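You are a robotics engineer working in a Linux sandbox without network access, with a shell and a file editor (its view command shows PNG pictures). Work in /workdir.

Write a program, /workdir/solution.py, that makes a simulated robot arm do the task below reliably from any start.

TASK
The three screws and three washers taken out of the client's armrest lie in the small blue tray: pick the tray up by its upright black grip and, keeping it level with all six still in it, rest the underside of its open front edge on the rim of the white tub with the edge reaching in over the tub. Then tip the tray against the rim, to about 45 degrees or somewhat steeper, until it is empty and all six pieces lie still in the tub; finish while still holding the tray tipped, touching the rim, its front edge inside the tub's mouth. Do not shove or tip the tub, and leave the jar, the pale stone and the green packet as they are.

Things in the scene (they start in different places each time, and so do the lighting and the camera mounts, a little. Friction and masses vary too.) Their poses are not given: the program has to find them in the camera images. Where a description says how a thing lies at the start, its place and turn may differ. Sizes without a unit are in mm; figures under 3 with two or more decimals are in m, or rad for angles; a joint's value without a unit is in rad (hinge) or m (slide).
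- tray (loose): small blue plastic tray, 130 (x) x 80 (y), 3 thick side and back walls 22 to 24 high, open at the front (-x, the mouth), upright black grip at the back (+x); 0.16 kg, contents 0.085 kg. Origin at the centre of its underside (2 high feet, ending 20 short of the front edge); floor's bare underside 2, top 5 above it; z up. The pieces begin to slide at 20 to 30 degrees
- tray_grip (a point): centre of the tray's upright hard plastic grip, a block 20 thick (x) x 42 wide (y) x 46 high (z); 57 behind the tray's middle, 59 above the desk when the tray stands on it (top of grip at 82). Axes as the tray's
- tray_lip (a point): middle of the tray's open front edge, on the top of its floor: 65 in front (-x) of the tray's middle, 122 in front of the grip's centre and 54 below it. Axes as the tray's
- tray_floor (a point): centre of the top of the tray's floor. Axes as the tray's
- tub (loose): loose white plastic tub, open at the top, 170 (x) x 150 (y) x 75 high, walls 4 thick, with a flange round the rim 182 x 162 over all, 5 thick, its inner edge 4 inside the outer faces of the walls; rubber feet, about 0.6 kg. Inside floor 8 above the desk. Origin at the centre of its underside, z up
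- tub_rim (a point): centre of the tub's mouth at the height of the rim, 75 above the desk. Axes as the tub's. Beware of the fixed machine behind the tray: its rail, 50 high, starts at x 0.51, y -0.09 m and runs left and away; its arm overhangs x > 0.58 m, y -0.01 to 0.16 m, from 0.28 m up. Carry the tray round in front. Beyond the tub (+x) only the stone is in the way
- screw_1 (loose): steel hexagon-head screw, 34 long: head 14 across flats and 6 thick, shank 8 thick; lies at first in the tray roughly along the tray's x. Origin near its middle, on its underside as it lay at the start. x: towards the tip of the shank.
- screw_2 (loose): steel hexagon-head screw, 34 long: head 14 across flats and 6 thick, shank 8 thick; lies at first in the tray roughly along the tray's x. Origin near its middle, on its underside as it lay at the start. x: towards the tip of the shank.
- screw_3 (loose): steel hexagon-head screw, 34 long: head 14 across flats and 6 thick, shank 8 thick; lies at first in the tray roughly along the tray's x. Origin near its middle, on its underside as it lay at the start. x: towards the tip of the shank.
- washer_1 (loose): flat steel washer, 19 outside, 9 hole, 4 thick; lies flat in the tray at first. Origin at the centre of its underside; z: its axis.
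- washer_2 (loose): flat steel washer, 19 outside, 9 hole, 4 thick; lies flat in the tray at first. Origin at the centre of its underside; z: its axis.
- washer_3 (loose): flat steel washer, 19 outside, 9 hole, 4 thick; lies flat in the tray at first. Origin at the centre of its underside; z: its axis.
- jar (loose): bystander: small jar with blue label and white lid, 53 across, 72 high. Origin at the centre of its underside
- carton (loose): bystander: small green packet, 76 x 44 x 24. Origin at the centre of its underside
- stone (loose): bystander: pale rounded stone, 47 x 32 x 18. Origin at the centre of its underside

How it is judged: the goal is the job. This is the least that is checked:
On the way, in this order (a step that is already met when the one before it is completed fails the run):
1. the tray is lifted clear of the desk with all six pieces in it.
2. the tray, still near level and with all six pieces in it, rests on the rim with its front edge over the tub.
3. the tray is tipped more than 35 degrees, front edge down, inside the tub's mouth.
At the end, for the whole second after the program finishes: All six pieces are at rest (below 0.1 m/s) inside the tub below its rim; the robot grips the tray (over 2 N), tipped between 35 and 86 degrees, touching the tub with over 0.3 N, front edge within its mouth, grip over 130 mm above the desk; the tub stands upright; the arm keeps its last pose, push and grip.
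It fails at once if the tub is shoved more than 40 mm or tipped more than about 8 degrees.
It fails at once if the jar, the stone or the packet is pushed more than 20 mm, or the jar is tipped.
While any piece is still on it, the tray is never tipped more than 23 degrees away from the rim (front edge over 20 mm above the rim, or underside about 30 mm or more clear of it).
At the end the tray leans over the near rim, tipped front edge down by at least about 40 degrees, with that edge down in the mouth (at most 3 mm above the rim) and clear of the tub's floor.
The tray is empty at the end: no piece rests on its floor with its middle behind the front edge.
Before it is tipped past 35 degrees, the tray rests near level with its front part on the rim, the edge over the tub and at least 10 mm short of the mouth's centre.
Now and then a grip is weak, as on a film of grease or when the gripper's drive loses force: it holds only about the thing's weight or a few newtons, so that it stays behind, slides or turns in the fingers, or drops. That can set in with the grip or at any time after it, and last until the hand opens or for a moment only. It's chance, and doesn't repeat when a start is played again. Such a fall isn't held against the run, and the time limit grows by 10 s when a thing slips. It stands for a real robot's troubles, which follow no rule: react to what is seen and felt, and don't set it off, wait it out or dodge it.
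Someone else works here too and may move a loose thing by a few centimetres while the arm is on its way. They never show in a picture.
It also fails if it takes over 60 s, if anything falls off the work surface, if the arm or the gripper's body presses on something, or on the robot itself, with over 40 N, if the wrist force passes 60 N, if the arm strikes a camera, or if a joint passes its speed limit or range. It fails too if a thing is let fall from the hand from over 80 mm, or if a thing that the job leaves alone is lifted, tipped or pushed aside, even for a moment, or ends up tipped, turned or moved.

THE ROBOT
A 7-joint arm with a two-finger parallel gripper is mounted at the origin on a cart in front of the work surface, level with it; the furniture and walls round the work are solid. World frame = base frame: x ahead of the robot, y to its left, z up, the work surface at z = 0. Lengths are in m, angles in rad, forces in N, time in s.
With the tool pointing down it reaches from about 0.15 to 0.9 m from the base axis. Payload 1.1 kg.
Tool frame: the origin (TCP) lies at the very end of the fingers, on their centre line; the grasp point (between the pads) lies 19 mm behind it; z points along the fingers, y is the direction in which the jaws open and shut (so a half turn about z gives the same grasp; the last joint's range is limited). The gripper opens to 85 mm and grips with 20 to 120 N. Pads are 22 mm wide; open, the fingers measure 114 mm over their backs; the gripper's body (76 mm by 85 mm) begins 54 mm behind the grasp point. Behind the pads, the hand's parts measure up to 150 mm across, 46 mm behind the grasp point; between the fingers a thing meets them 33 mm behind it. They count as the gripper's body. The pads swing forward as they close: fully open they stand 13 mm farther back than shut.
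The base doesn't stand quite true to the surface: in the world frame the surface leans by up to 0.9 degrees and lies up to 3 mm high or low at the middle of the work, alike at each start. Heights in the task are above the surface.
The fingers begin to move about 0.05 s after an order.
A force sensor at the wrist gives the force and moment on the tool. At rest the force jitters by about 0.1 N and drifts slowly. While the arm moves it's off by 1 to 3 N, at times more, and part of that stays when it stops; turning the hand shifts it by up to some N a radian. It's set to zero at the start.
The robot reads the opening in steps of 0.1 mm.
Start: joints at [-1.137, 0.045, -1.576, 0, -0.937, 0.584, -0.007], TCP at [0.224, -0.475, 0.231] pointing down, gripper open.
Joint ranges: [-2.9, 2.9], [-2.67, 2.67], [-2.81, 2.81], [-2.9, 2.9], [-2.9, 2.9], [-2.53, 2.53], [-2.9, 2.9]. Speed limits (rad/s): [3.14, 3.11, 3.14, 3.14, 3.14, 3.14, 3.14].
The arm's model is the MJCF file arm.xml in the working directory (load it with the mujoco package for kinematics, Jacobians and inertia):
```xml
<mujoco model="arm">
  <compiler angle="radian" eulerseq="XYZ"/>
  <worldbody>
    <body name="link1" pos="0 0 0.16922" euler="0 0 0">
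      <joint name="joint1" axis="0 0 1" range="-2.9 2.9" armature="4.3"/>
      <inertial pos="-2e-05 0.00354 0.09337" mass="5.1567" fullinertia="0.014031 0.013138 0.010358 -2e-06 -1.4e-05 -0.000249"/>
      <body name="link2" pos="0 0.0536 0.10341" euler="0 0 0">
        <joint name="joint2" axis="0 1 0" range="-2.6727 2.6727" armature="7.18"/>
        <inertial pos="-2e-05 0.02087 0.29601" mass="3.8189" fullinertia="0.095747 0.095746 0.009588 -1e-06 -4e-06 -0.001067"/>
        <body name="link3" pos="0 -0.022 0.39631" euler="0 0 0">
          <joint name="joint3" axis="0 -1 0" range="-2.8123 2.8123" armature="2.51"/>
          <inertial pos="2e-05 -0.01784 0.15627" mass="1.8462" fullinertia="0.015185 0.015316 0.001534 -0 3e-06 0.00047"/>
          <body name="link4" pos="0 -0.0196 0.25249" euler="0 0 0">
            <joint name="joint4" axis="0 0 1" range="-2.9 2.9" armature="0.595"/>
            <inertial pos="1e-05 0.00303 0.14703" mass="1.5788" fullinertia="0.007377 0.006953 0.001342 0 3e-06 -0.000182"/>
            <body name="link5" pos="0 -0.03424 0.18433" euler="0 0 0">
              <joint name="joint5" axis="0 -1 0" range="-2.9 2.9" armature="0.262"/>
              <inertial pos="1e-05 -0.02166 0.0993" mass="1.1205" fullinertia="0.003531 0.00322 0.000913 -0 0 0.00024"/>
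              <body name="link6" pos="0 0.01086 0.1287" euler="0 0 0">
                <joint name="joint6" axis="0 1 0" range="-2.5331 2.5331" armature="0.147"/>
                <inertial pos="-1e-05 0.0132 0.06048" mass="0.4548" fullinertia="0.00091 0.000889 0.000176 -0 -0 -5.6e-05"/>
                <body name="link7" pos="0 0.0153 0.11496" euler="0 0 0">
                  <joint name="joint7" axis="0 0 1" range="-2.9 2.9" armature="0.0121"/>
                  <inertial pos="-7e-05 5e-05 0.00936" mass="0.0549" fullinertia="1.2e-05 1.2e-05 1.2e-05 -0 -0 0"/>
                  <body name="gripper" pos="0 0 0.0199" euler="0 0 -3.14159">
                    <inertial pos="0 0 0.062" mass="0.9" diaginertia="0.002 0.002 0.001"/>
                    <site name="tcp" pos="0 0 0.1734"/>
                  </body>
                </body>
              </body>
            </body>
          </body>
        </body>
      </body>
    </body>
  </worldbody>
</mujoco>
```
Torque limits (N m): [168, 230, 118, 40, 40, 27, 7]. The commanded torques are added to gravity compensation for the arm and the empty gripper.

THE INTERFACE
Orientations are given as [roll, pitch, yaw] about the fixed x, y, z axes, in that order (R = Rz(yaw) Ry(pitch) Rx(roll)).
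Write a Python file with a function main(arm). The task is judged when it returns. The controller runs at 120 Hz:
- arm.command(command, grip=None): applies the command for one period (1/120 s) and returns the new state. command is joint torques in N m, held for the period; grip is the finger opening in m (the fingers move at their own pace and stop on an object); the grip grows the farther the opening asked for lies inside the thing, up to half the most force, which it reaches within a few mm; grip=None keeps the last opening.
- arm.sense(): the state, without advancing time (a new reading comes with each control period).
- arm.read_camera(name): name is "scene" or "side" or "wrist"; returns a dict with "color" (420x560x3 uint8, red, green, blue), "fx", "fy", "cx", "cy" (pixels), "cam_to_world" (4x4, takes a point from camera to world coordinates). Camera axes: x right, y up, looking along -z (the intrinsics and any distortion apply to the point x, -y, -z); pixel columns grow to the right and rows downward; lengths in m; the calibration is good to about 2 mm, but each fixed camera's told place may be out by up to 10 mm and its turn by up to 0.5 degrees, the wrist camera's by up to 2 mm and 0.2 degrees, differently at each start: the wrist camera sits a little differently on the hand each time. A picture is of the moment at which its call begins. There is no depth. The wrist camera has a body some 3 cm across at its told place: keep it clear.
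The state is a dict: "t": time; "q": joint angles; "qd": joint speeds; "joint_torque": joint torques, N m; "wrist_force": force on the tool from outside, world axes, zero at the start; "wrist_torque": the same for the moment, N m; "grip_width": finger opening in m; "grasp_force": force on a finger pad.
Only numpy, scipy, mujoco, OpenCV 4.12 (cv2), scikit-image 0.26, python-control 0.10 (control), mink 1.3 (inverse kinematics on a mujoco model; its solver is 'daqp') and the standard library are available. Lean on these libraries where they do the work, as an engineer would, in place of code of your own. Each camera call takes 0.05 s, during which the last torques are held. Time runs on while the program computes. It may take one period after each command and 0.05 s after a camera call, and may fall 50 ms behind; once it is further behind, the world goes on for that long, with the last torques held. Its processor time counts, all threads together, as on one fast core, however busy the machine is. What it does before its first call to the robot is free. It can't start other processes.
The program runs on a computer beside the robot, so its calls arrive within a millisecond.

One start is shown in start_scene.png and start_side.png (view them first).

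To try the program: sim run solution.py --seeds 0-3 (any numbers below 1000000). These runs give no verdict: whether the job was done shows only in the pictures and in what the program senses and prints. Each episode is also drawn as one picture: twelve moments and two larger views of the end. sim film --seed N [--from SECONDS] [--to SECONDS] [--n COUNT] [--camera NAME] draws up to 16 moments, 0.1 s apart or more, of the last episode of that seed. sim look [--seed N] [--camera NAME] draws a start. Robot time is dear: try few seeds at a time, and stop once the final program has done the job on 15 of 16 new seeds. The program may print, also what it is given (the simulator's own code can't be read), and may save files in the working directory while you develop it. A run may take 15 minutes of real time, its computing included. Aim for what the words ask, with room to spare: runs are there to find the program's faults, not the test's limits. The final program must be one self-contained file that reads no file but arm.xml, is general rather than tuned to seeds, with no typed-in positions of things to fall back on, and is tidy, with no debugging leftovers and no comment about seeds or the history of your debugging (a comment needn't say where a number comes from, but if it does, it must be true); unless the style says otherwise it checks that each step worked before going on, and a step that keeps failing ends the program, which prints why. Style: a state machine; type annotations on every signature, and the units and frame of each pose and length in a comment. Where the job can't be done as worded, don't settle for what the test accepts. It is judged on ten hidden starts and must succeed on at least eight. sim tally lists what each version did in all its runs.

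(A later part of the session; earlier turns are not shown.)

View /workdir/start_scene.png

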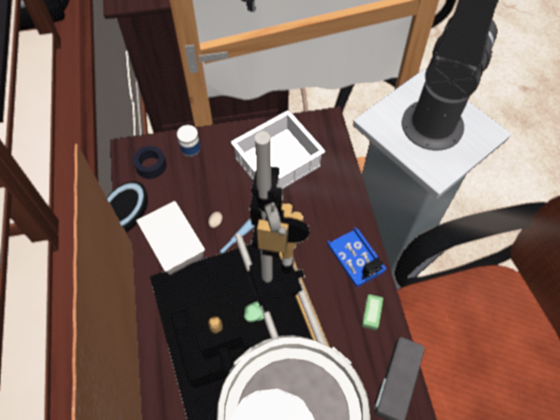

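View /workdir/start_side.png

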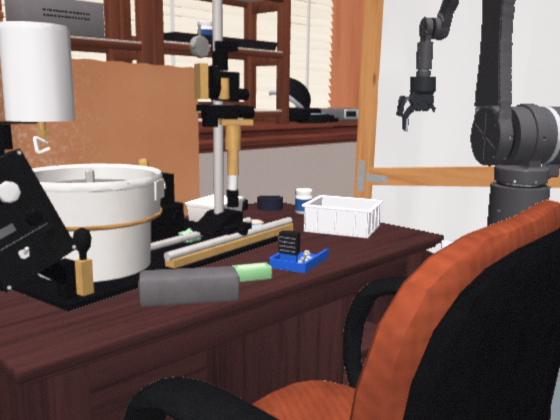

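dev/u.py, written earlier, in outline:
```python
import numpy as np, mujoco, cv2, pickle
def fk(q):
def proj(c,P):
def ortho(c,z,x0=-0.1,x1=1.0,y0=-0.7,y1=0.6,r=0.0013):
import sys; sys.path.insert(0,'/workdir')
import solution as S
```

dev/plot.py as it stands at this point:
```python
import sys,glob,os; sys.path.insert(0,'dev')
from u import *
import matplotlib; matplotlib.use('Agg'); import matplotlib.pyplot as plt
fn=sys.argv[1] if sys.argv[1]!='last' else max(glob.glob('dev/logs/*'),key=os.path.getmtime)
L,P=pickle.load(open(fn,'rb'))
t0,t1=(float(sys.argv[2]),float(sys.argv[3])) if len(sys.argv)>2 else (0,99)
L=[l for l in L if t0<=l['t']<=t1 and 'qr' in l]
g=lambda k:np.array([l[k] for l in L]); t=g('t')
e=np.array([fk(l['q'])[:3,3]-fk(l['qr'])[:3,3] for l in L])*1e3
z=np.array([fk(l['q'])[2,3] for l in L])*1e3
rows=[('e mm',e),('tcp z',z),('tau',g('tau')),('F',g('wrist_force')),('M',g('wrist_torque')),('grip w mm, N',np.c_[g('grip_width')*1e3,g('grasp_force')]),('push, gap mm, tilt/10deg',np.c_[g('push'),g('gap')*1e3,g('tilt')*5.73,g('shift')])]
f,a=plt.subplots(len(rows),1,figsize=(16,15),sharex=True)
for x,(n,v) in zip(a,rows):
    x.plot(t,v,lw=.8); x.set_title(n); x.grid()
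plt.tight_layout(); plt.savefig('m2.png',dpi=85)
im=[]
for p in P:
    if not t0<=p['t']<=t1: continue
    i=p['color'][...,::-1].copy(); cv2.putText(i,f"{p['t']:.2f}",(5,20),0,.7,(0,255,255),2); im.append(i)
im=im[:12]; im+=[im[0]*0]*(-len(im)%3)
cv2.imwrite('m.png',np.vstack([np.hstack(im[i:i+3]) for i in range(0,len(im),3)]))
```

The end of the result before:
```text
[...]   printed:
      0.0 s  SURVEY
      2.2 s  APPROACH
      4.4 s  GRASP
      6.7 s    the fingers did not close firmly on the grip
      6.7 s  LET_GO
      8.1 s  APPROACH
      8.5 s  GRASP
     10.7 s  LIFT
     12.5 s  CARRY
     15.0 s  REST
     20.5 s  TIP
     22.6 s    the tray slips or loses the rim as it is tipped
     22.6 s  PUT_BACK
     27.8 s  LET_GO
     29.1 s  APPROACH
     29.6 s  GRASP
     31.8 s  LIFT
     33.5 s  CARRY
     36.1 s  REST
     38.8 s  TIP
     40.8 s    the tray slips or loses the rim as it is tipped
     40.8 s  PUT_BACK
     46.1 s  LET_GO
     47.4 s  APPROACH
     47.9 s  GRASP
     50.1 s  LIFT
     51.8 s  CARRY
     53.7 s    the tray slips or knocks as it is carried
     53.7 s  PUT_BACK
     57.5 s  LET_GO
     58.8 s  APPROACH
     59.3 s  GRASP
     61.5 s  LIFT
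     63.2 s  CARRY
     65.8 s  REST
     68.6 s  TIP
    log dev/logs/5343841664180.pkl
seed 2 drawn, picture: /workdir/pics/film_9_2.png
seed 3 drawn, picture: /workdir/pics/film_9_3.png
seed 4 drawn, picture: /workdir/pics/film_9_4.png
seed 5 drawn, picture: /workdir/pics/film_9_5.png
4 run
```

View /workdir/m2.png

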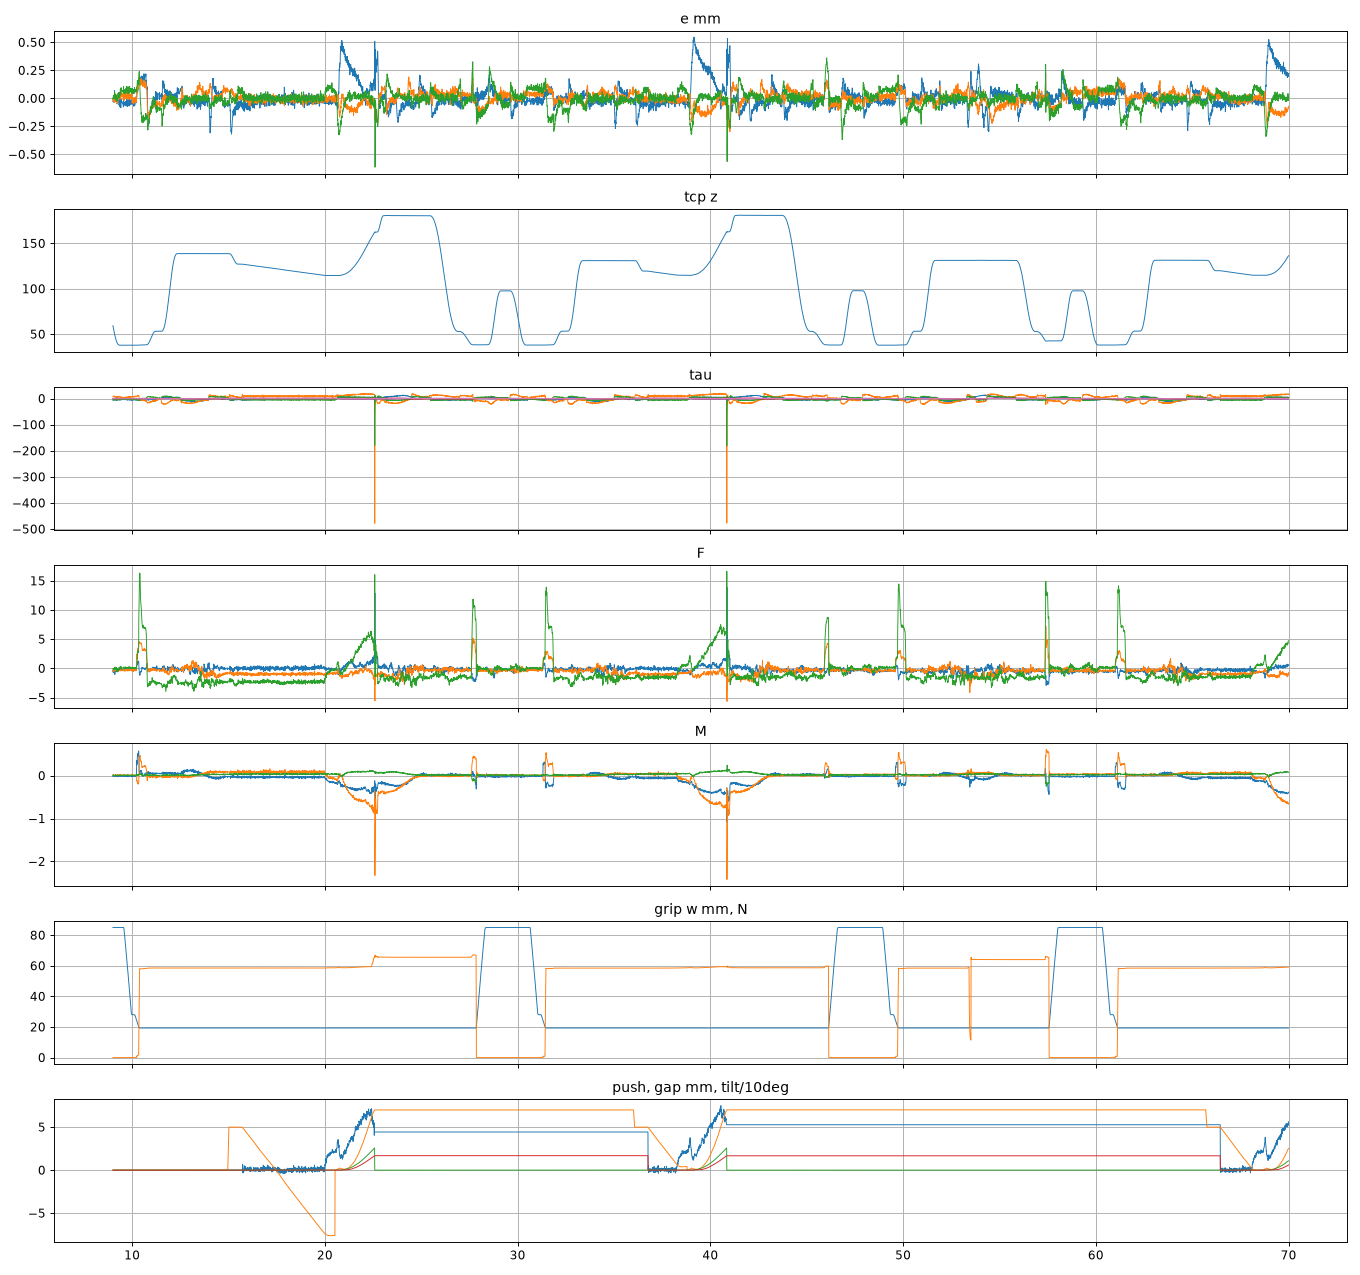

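```bash
cd /workdir; cat > dev/over.py <<'E'
import sys,glob,os; sys.path.insert(0,'dev')
from u import *
def draw(p,T=None,shape=S.TUB,k=1):
    v=V(p); im=cv2.resize(np.ascontiguousarray(p['color'][...,::-1]),None,fx=k,fy=k,interpolation=cv2.INTER_CUBIC)
    if T is not None:
        for u in v.project(S.transform(T,shape.edge_points)): cv2.circle(im,tuple(np.int32((u+.5)*k-.5)),1,(0,0,255),-1)
    cv2.putText(im,f"{p['t']:.2f}",(5,20),0,.7,(0,255,255),2); return im
def grid(im,n,f='m.png'):
    im=im+[im[0]*0]*(-len(im)%n); cv2.imwrite(f,np.vstack([np.hstack(im[i:i+n]) for i in range(0,len(im),n)]))
def load(n): return pickle.load(open(glob.glob(f'dev/logs/*{n}*')[0],'rb'))
E
python - <<'E'
import sys; sys.path.insert(0,'dev')
from over import *
L,P=load('5343841664180')
for p in P[:16]: print(round(p['t'],2),p['name'],sh(p['tub']),sh(p['hold']@np.eye(4)))
ims=[draw(P[0],P[2]['tub'],k=1.5),draw(P[1],np.linalg.inv(P[2]['corr'])@P[2]['tub'],k=1.5)]
i=[k for k,p in enumerate(P) if 14.5<p['t']<15.2]
ims+=[draw(P[i[0]],P[i[-1]+1]['tub'],k=1.5),draw(P[i[1]],np.linalg.inv(P[2]['corr'])@P[i[-1]+1]['tub'],k=1.5)]
grid(ims,2)
E
```

View /workdir/m.png

View /workdir/pics/film_9_2.png

```text
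1.99 wrist ([0.0, 0.0, 0.0], [0.0, 0.0, 0.0]) ([0.0, 57.0, 38.0], [180.0, 0.0, -90.0])
2.11 scene ([0.0, 0.0, 0.0], [0.0, 0.0, 0.0]) ([0.0, 57.0, 38.0], [180.0, 0.0, -90.0])
4.31 wrist ([532.7, -255.3, 6.6], [0.0, 0.0, 160.15]) ([0.0, 57.0, 38.0], [180.0, 0.0, -90.0])
5.44 wrist ([532.7, -255.3, 6.6], [0.0, 0.0, 160.15]) ([0.0, 57.0, 38.0], [180.0, 0.0, -90.0])
8.43 wrist ([532.7, -255.3, 6.6], [0.0, 0.0, 160.15]) ([0.0, 57.0, 38.0], [180.0, 0.0, -90.0])
9.45 wrist ([532.7, -255.3, 6.6], [0.0, 0.0, 160.15]) ([0.0, 57.0, 38.0], [180.0, 0.0, -90.0])
11.32 wrist ([532.7, -255.3, 6.6], [0.0, 0.0, 160.15]) ([0.0, 57.0, 38.0], [180.0, 0.0, -90.0])
11.44 scene ([532.7, -255.3, 6.6], [0.0, 0.0, 160.15]) ([-0.1, 59.1, 39.2], [179.93, 0.0, -90.0])
12.43 wrist ([532.7, -255.3, 6.6], [0.0, 0.0, 160.15]) ([-0.1, 59.1, 39.2], [179.93, 0.0, -90.0])
14.84 wrist ([532.7, -255.3, 6.6], [0.0, 0.0, 160.15]) ([-0.1, 59.1, 39.2], [179.92, 0.0, -90.0])
14.96 scene ([532.7, -255.3, 6.6], [0.0, 0.0, 160.15]) ([-0.7, 59.3, 40.5], [-179.76, 0.0, -90.0])
29.52 wrist ([532.5, -254.6, -0.9], [0.0, 0.0, 160.5]) ([-0.7, 59.3, 40.5], [-179.76, 0.0, -90.0])
30.53 wrist ([532.5, -254.6, -0.9], [0.0, 0.0, 160.5]) ([-0.7, 59.3, 40.5], [-179.76, 0.0, -90.0])
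32.41 wrist ([532.5, -254.6, -0.9], [0.0, 0.0, 160.5]) ([0.0, 57.0, 38.0], [180.0, 0.0, -90.0])
32.52 scene ([532.5, -254.6, -0.9], [0.0, 0.0, 160.5]) ([0.1, 59.0, 39.0], [179.88, 0.0, -90.0])
33.47 wrist ([529.5, -260.9, -0.9], [0.0, 0.0, 160.04]) ([0.1, 59.0, 39.0], [179.88, 0.0, -90.0])
```

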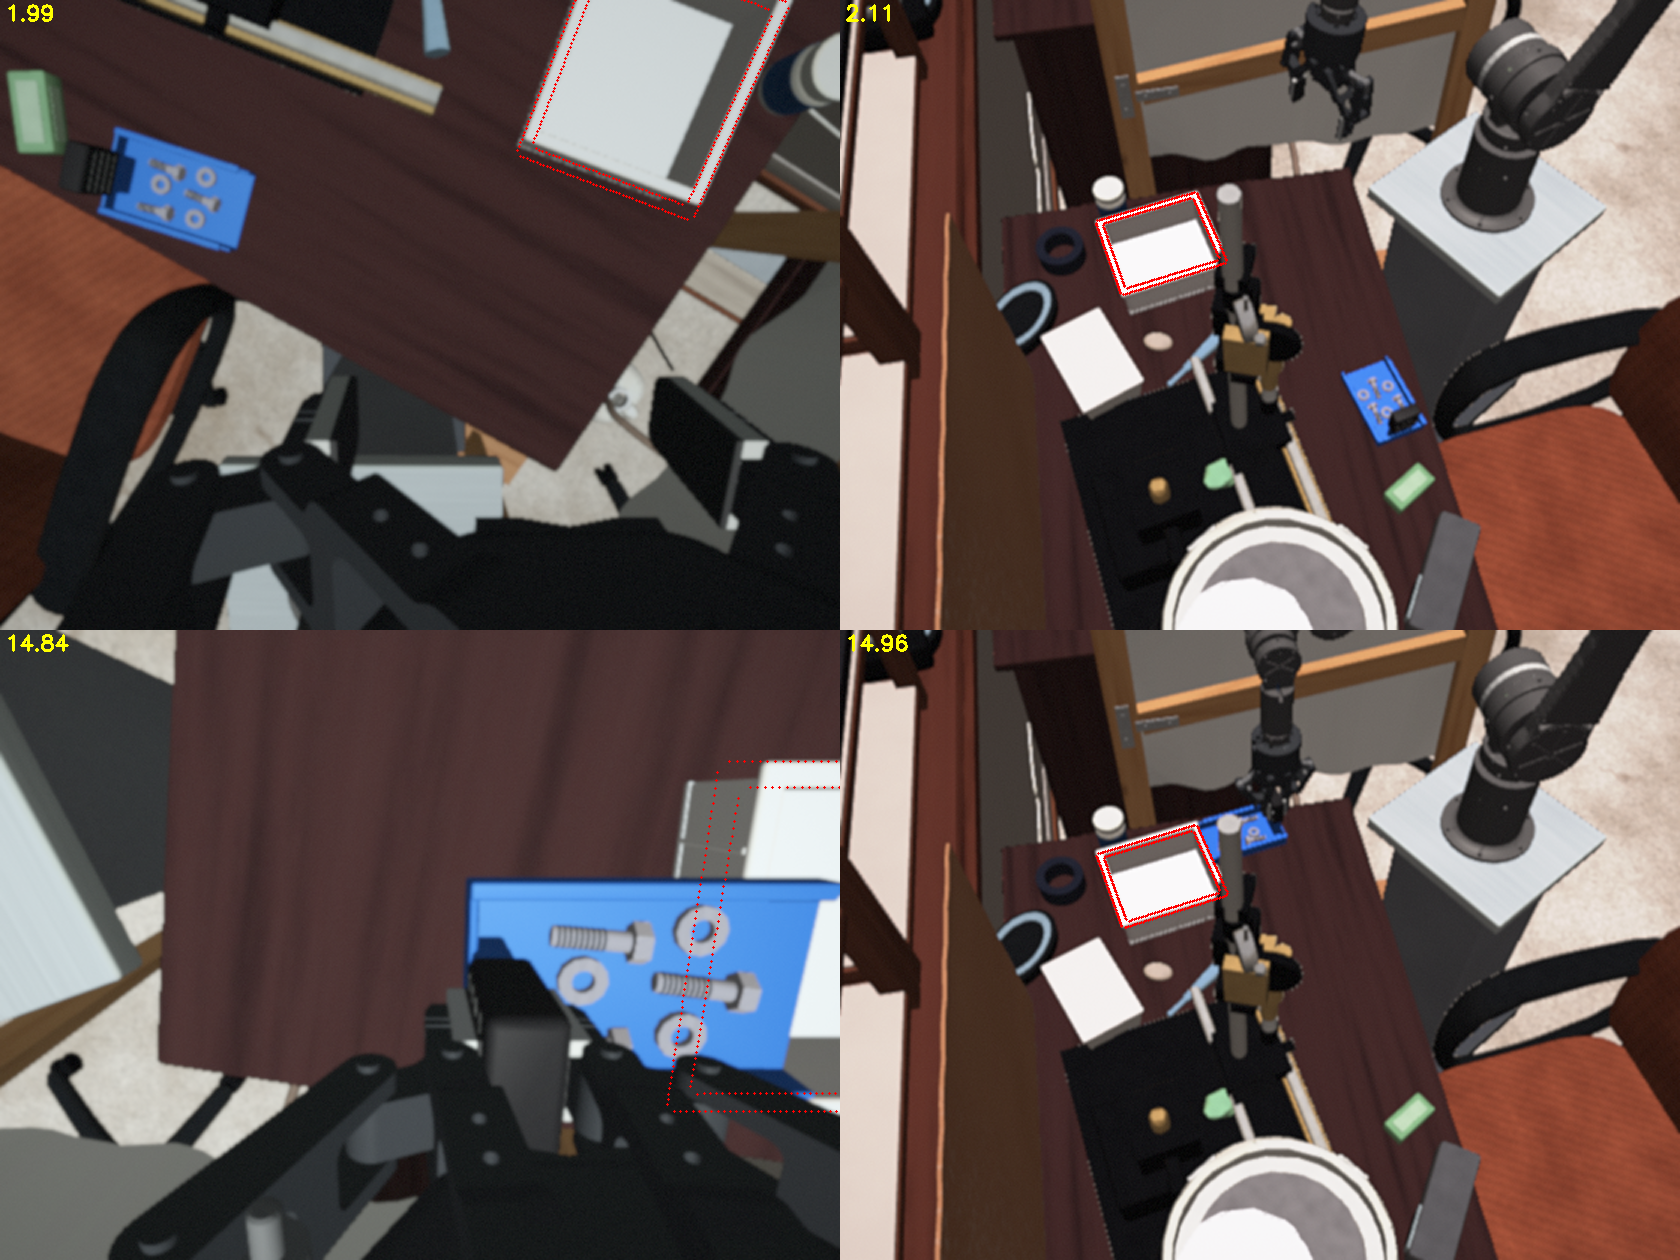

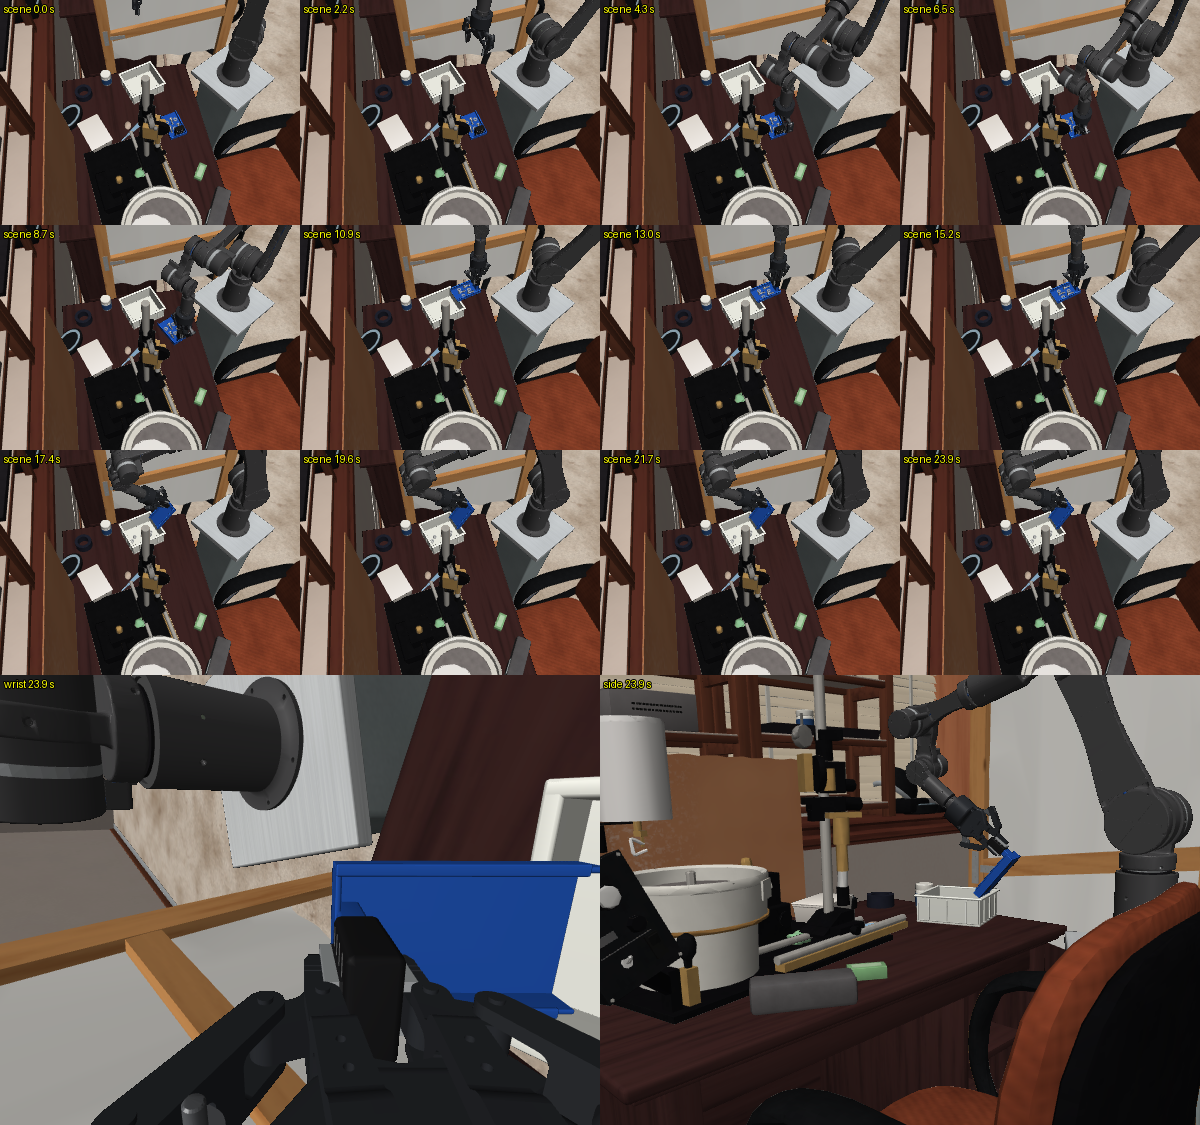

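```bash
cd /workdir; python - <<'E'
import sys; sys.path.insert(0,'dev')
from over import *
L,P=load('5343841664180')
for a,b,k in ((6.1,6.8,5),(53.35,53.65,2)):
    for l in [l for l in L if a<l['t']<b][::k]: print(round(l['t'],3),round(l['grip_width']*1e3,1),round(l['grasp_force'],1),l['wrist_force'],l['wrist_torque'])
    print()
for n in ('5129864451392','5277062566856','5277892258879','5279261397259'):
    L,P=load(n); print(n)
    for p in P[2:]: print('  ',round(p['t'],2),p['name'],sh(p['tub']),sh(p['tray']),sh(p['hold']))
E
python dev/plot.py dev/logs/5279261397259.pkl 10.5 99
```

View /workdir/m2.png

```text
6.108 28.0 0.0 [-0.0709 -0.454  -0.0993] [-0.0108 -0.0038  0.0071]
6.15 27.0 0.0 [-0.1087 -0.3259 -0.1139] [-0.0234  0.0073  0.0052]
6.192 25.5 0.0 [-0.1302 -0.3998 -0.1295] [-0.0245  0.0101  0.0015]
6.233 23.8 0.9 [0.5853 1.7429 0.8334] [ 0.2854 -0.1312  0.013 ]
6.275 22.3 1.5 [1.0299 3.0833 2.9347] [ 0.4964 -0.1675  0.0192]
6.317 20.6 1.7 [0.9711 3.5941 3.2106] [ 0.5594 -0.1861  0.0138]
6.358 19.6 42.6 [-0.243   4.6262 13.9971] [0.0618 0.2526 0.0202]
6.4 19.3 58.0 [-0.583   4.2246 15.1997] [0.0074 0.3702 0.0299]
6.442 19.3 58.1 [-0.149   4.0057 11.6565] [0.0516 0.286  0.0303]
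6.483 19.3 58.2 [0.1493 3.8192 8.637 ] [0.0377 0.2054 0.0235]
6.525 19.3 58.2 [0.2304 2.8739 7.0503] [-0.0675  0.1594  0.0066]
6.567 19.3 58.3 [0.2398 1.1229 4.5642] [-0.2536  0.084   0.0234]
6.608 19.6 33.8 [ 0.0834 -0.3468  3.0336] [-0.4191  0.1136  0.0312]
6.65 19.7 21.5 [ 0.3569 -0.804   1.6582] [-0.4133  0.0638  0.0372]
6.692 19.8 19.5 [ 0.1979 -0.8606  1.467 ] [-0.4085  0.0708  0.0301]
6.733 19.8 19.0 [ 0.0197 -1.2297  0.9434] [-0.4356  0.054   0.0391]
6.775 21.2 0.0 [-0.3244 -0.1042 -0.3754] [0.0021 0.0119 0.0113]

53.358 19.3 58.7 [ 0.2496 -2.1642 -2.015 ] [0.0411 0.1287 0.027 ]
53.375 19.3 58.9 [-0.2531 -1.9082 -1.0302] [-0.0702  0.0284  0.037 ]
53.392 19.3 58.9 [ 0.4399 -1.5263 -1.0293] [-0.0613  0.0188  0.0373]
53.408 19.3 58.9 [-0.1929 -1.5    -1.6157] [-0.0896  0.0626  0.038 ]
53.425 19.6 43.0 [-0.8505 -1.3814 -1.4054] [-0.0636  0.06    0.0337]
53.442 19.7 24.7 [-1.1718 -2.0459 -1.1081] [-0.0858  0.059   0.0339]
53.458 19.8 17.1 [-1.7048 -4.1438 -1.2483] [-0.2675  0.0927  0.0314]
53.475 19.8 13.8 [-0.7739 -1.9981 -1.3107] [-0.084   0.0458  0.0407]
53.492 19.8 12.2 [-1.3169 -2.8985 -0.9323] [-0.1331  0.0785  0.0381]
53.508 19.8 11.6 [-0.6151 -2.3362 -1.3281] [-0.1269  0.0407  0.0398]
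53.525 19.3 65.5 [-1.4269 -2.5488 -2.0528] [-0.1788  0.1616  0.0083]
53.542 19.3 64.1 [-1.3678 -1.7614 -1.1472] [-0.0835  0.0945  0.0324]
53.558 19.3 64.1 [-0.8066 -2.1706 -1.387 ] [-0.1248  0.0737  0.0304]
53.575 19.3 64.1 [-0.4446 -1.5318 -1.1633] [-0.0951  0.0604  0.0323]
53.592 19.3 64.1 [-0.668  -0.9513 -1.0709] [-0.0829  0.0519  0.0358]
53.608 19.3 64.1 [-0.7538 -1.3753 -1.1355] [-0.1185  0.0783  0.0311]
53.625 19.3 64.1 [-0.5436 -1.2121 -1.5363] [-0.082   0.0571  0.0237]
53.642 19.3 64.1 [-0.7203 -1.792  -1.3354] [-0.1199  0.0836  0.0245]

5129864451392
   4.01 wrist ([404.8, -164.3, 4.4], [0.0, 0.0, 19.74]) ([453.1, 61.8, -1.2], [0.0, 0.0, 87.45]) ([-0.0, 57.0, 38.0], [180.0, 0.0, -90.0])
   5.11 wrist ([404.8, -164.3, 4.4], [0.0, 0.0, 19.74]) ([453.8, 61.2, 1.0], [0.0, 0.0, 87.35]) ([-0.0, 57.0, 38.0], [180.0, 0.0, -90.0])
   6.98 wrist ([404.8, -164.3, 4.4], [0.0, 0.0, 19.74]) ([453.8, 61.2, 1.0], [0.0, 0.0, 87.35]) ([-0.0, 57.0, 38.0], [180.0, 0.0, -90.0])
   7.1 scene ([404.8, -164.3, 4.4], [0.0, 0.0, 19.74]) ([453.8, 61.2, 1.0], [0.0, 0.0, 87.35]) ([0.9, 56.8, 38.3], [-179.72, 0.0, -90.0])
   8.06 wrist ([404.6, -164.3, 4.4], [0.0, 0.0, 19.74]) ([453.8, 61.2, 1.0], [0.0, 0.0, 87.35]) ([0.9, 56.8, 38.3], [-179.72, 0.0, -90.0])
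   10.88 wrist ([404.6, -164.3, 4.4], [0.0, 0.0, 19.74]) ([453.8, 61.2, 1.0], [0.0, 0.0, 87.35]) ([0.8, 56.9, 38.5], [-179.53, 0.0, -90.0])
   10.99 scene ([404.6, -164.3, 4.4], [0.0, 0.0, 19.74]) ([453.8, 61.2, 1.0], [0.0, 0.0, 87.35]) ([0.6, 57.2, 39.6], [-179.78, 0.0, -90.0])
   19.29 wrist ([404.4, -166.8, 4.4], [0.0, 0.0, 19.75]) ([453.8, 61.2, 1.0], [0.0, 0.0, 87.35]) ([0.6, 57.2, 39.6], [-179.78, 0.0, -90.0])
5277062566856
   3.92 wrist ([417.0, -243.4, 4.7], [0.0, 0.0, 167.36]) ([448.4, 19.4, 0.2], [0.0, 0.0, 71.32]) ([-0.0, 57.0, 38.0], [180.0, 0.0, -90.0])
   5.05 wrist ([417.0, -243.4, 4.7], [0.0, 0.0, 167.36]) ([447.7, 20.1, -0.1], [0.0, 0.0, 71.27]) ([-0.0, 57.0, 38.0], [180.0, 0.0, -90.0])
   6.92 wrist ([417.0, -243.4, 4.7], [0.0, 0.0, 167.36]) ([447.7, 20.1, -0.1], [0.0, 0.0, 71.27]) ([-0.0, 57.0, 38.0], [180.0, 0.0, -90.0])
   7.04 scene ([417.0, -243.4, 4.7], [0.0, 0.0, 167.36]) ([447.7, 20.1, -0.1], [0.0, 0.0, 71.27]) ([1.2, 58.1, 36.5], [179.88, 0.0, -90.0])
   8.01 wrist ([416.9, -243.4, 4.7], [0.0, 0.0, 167.49]) ([447.7, 20.1, -0.1], [0.0, 0.0, 71.27]) ([1.2, 58.1, 36.5], [179.88, 0.0, -90.0])
   10.47 wrist ([416.9, -243.4, 4.7], [0.0, 0.0, 167.49]) ([447.7, 20.1, -0.1], [0.0, 0.0, 71.27]) ([1.2, 58.0, 36.6], [179.85, 0.0, -90.0])
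   10.59 scene ([416.9, -243.4, 4.7], [0.0, 0.0, 167.49]) ([447.7, 20.1, -0.1], [0.0, 0.0, 71.27]) ([1.2, 59.1, 38.7], [-179.93, 0.0, -90.0])
   18.86 wrist ([417.8, -244.5, 1.8], [0.0, 0.0, 167.28]) ([447.7, 20.1, -0.1], [0.0, 0.0, 71.27]) ([1.2, 59.1, 38.7], [-179.93, 0.0, -90.0])
5277892258879
   4.31 wrist ([454.2, -209.7, 5.0], [0.0, 0.0, 17.1]) ([467.6, 166.7, -2.9], [0.0, 0.0, 72.49]) ([-0.0, 57.0, 38.0], [180.0, 0.0, -90.0])
   4.84 wrist ([454.2, -209.7, 5.0], [0.0, 0.0, 17.1]) ([467.5, 164.3, -0.7], [0.0, 0.0, 72.44]) ([-0.0, 57.0, 38.0], [180.0, 0.0, -90.0])
   5.85 wrist ([454.2, -209.7, 5.0], [0.0, 0.0, 17.1]) ([468.0, 164.6, 0.3], [0.0, 0.0, 72.36]) ([-0.0, 57.0, 38.0], [180.0, 0.0, -90.0])
   7.72 wrist ([454.2, -209.7, 5.0], [0.0, 0.0, 17.1]) ([468.0, 164.6, 0.3], [0.0, 0.0, 72.36]) ([-0.0, 57.0, 38.0], [180.0, 0.0, -90.0])
   7.84 scene ([454.2, -209.7, 5.0], [0.0, 0.0, 17.1]) ([468.0, 164.6, 0.3], [0.0, 0.0, 72.36]) ([0.7, 58.3, 38.3], [179.97, 0.0, -90.0])
   8.84 wrist ([454.2, -209.7, 5.0], [0.0, 0.0, 17.09]) ([468.0, 164.6, 0.3], [0.0, 0.0, 72.36]) ([0.7, 58.3, 38.3], [179.97, 0.0, -90.0])
   10.32 wrist ([454.2, -209.7, 5.0], [0.0, 0.0, 17.09]) ([468.0, 164.6, 0.3], [0.0, 0.0, 72.36]) ([0.6, 58.3, 38.3], [-179.99, 0.0, -90.0])
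   10.44 scene ([454.2, -209.7, 5.0], [0.0, 0.0, 17.09]) ([468.0, 164.6, 0.3], [0.0, 0.0, 72.36]) ([0.3, 58.4, 39.3], [-179.97, 0.0, -90.0])
   18.83 wrist ([454.6, -208.8, 1.9], [0.0, 0.0, 17.13]) ([468.0, 164.6, 0.3], [0.0, 0.0, 72.36]) ([0.3, 58.4, 39.3], [-179.97, 0.0, -90.0])
5279261397259
   4.32 wrist ([451.4, -253.4, 3.9], [0.0, 0.0, 167.21]) ([464.8, 168.5, -2.0], [0.0, 0.0, 98.71]) ([-0.0, 57.0, 38.0], [180.0, 0.0, -90.0])
   5.42 wrist ([451.4, -253.4, 3.9], [0.0, 0.0, 167.21]) ([465.9, 168.4, -0.9], [0.0, 0.0, 98.56]) ([-0.0, 57.0, 38.0], [180.0, 0.0, -90.0])
   7.3 wrist ([451.4, -253.4, 3.9], [0.0, 0.0, 167.21]) ([465.9, 168.4, -0.9], [0.0, 0.0, 98.56]) ([-0.0, 57.0, 38.0], [180.0, 0.0, -90.0])
   7.42 scene ([451.4, -253.4, 3.9], [0.0, 0.0, 167.21]) ([465.9, 168.4, -0.9], [0.0, 0.0, 98.56]) ([0.6, 58.1, 38.8], [-179.63, 0.0, -90.0])
   8.39 wrist ([451.3, -253.4, 3.9], [0.0, 0.0, 167.2]) ([465.9, 168.4, -0.9], [0.0, 0.0, 98.56]) ([0.6, 58.1, 38.8], [-179.63, 0.0, -90.0])
   10.72 wrist ([451.3, -253.4, 3.9], [0.0, 0.0, 167.2]) ([465.9, 168.4, -0.9], [0.0, 0.0, 98.56]) ([0.7, 58.1, 38.7], [-179.64, 0.0, -90.0])
   10.83 scene ([451.3, -253.4, 3.9], [0.0, 0.0, 167.2]) ([465.9, 168.4, -0.9], [0.0, 0.0, 98.56]) ([-0.7, 59.0, 40.8], [-179.49, 0.0, -90.0])
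   19.43 wrist ([450.6, -252.9, 0.2], [0.0, 0.0, 167.58]) ([465.9, 168.4, -0.9], [0.0, 0.0, 98.56]) ([-0.7, 59.0, 40.8], [-179.49, 0.0, -90.0])
```

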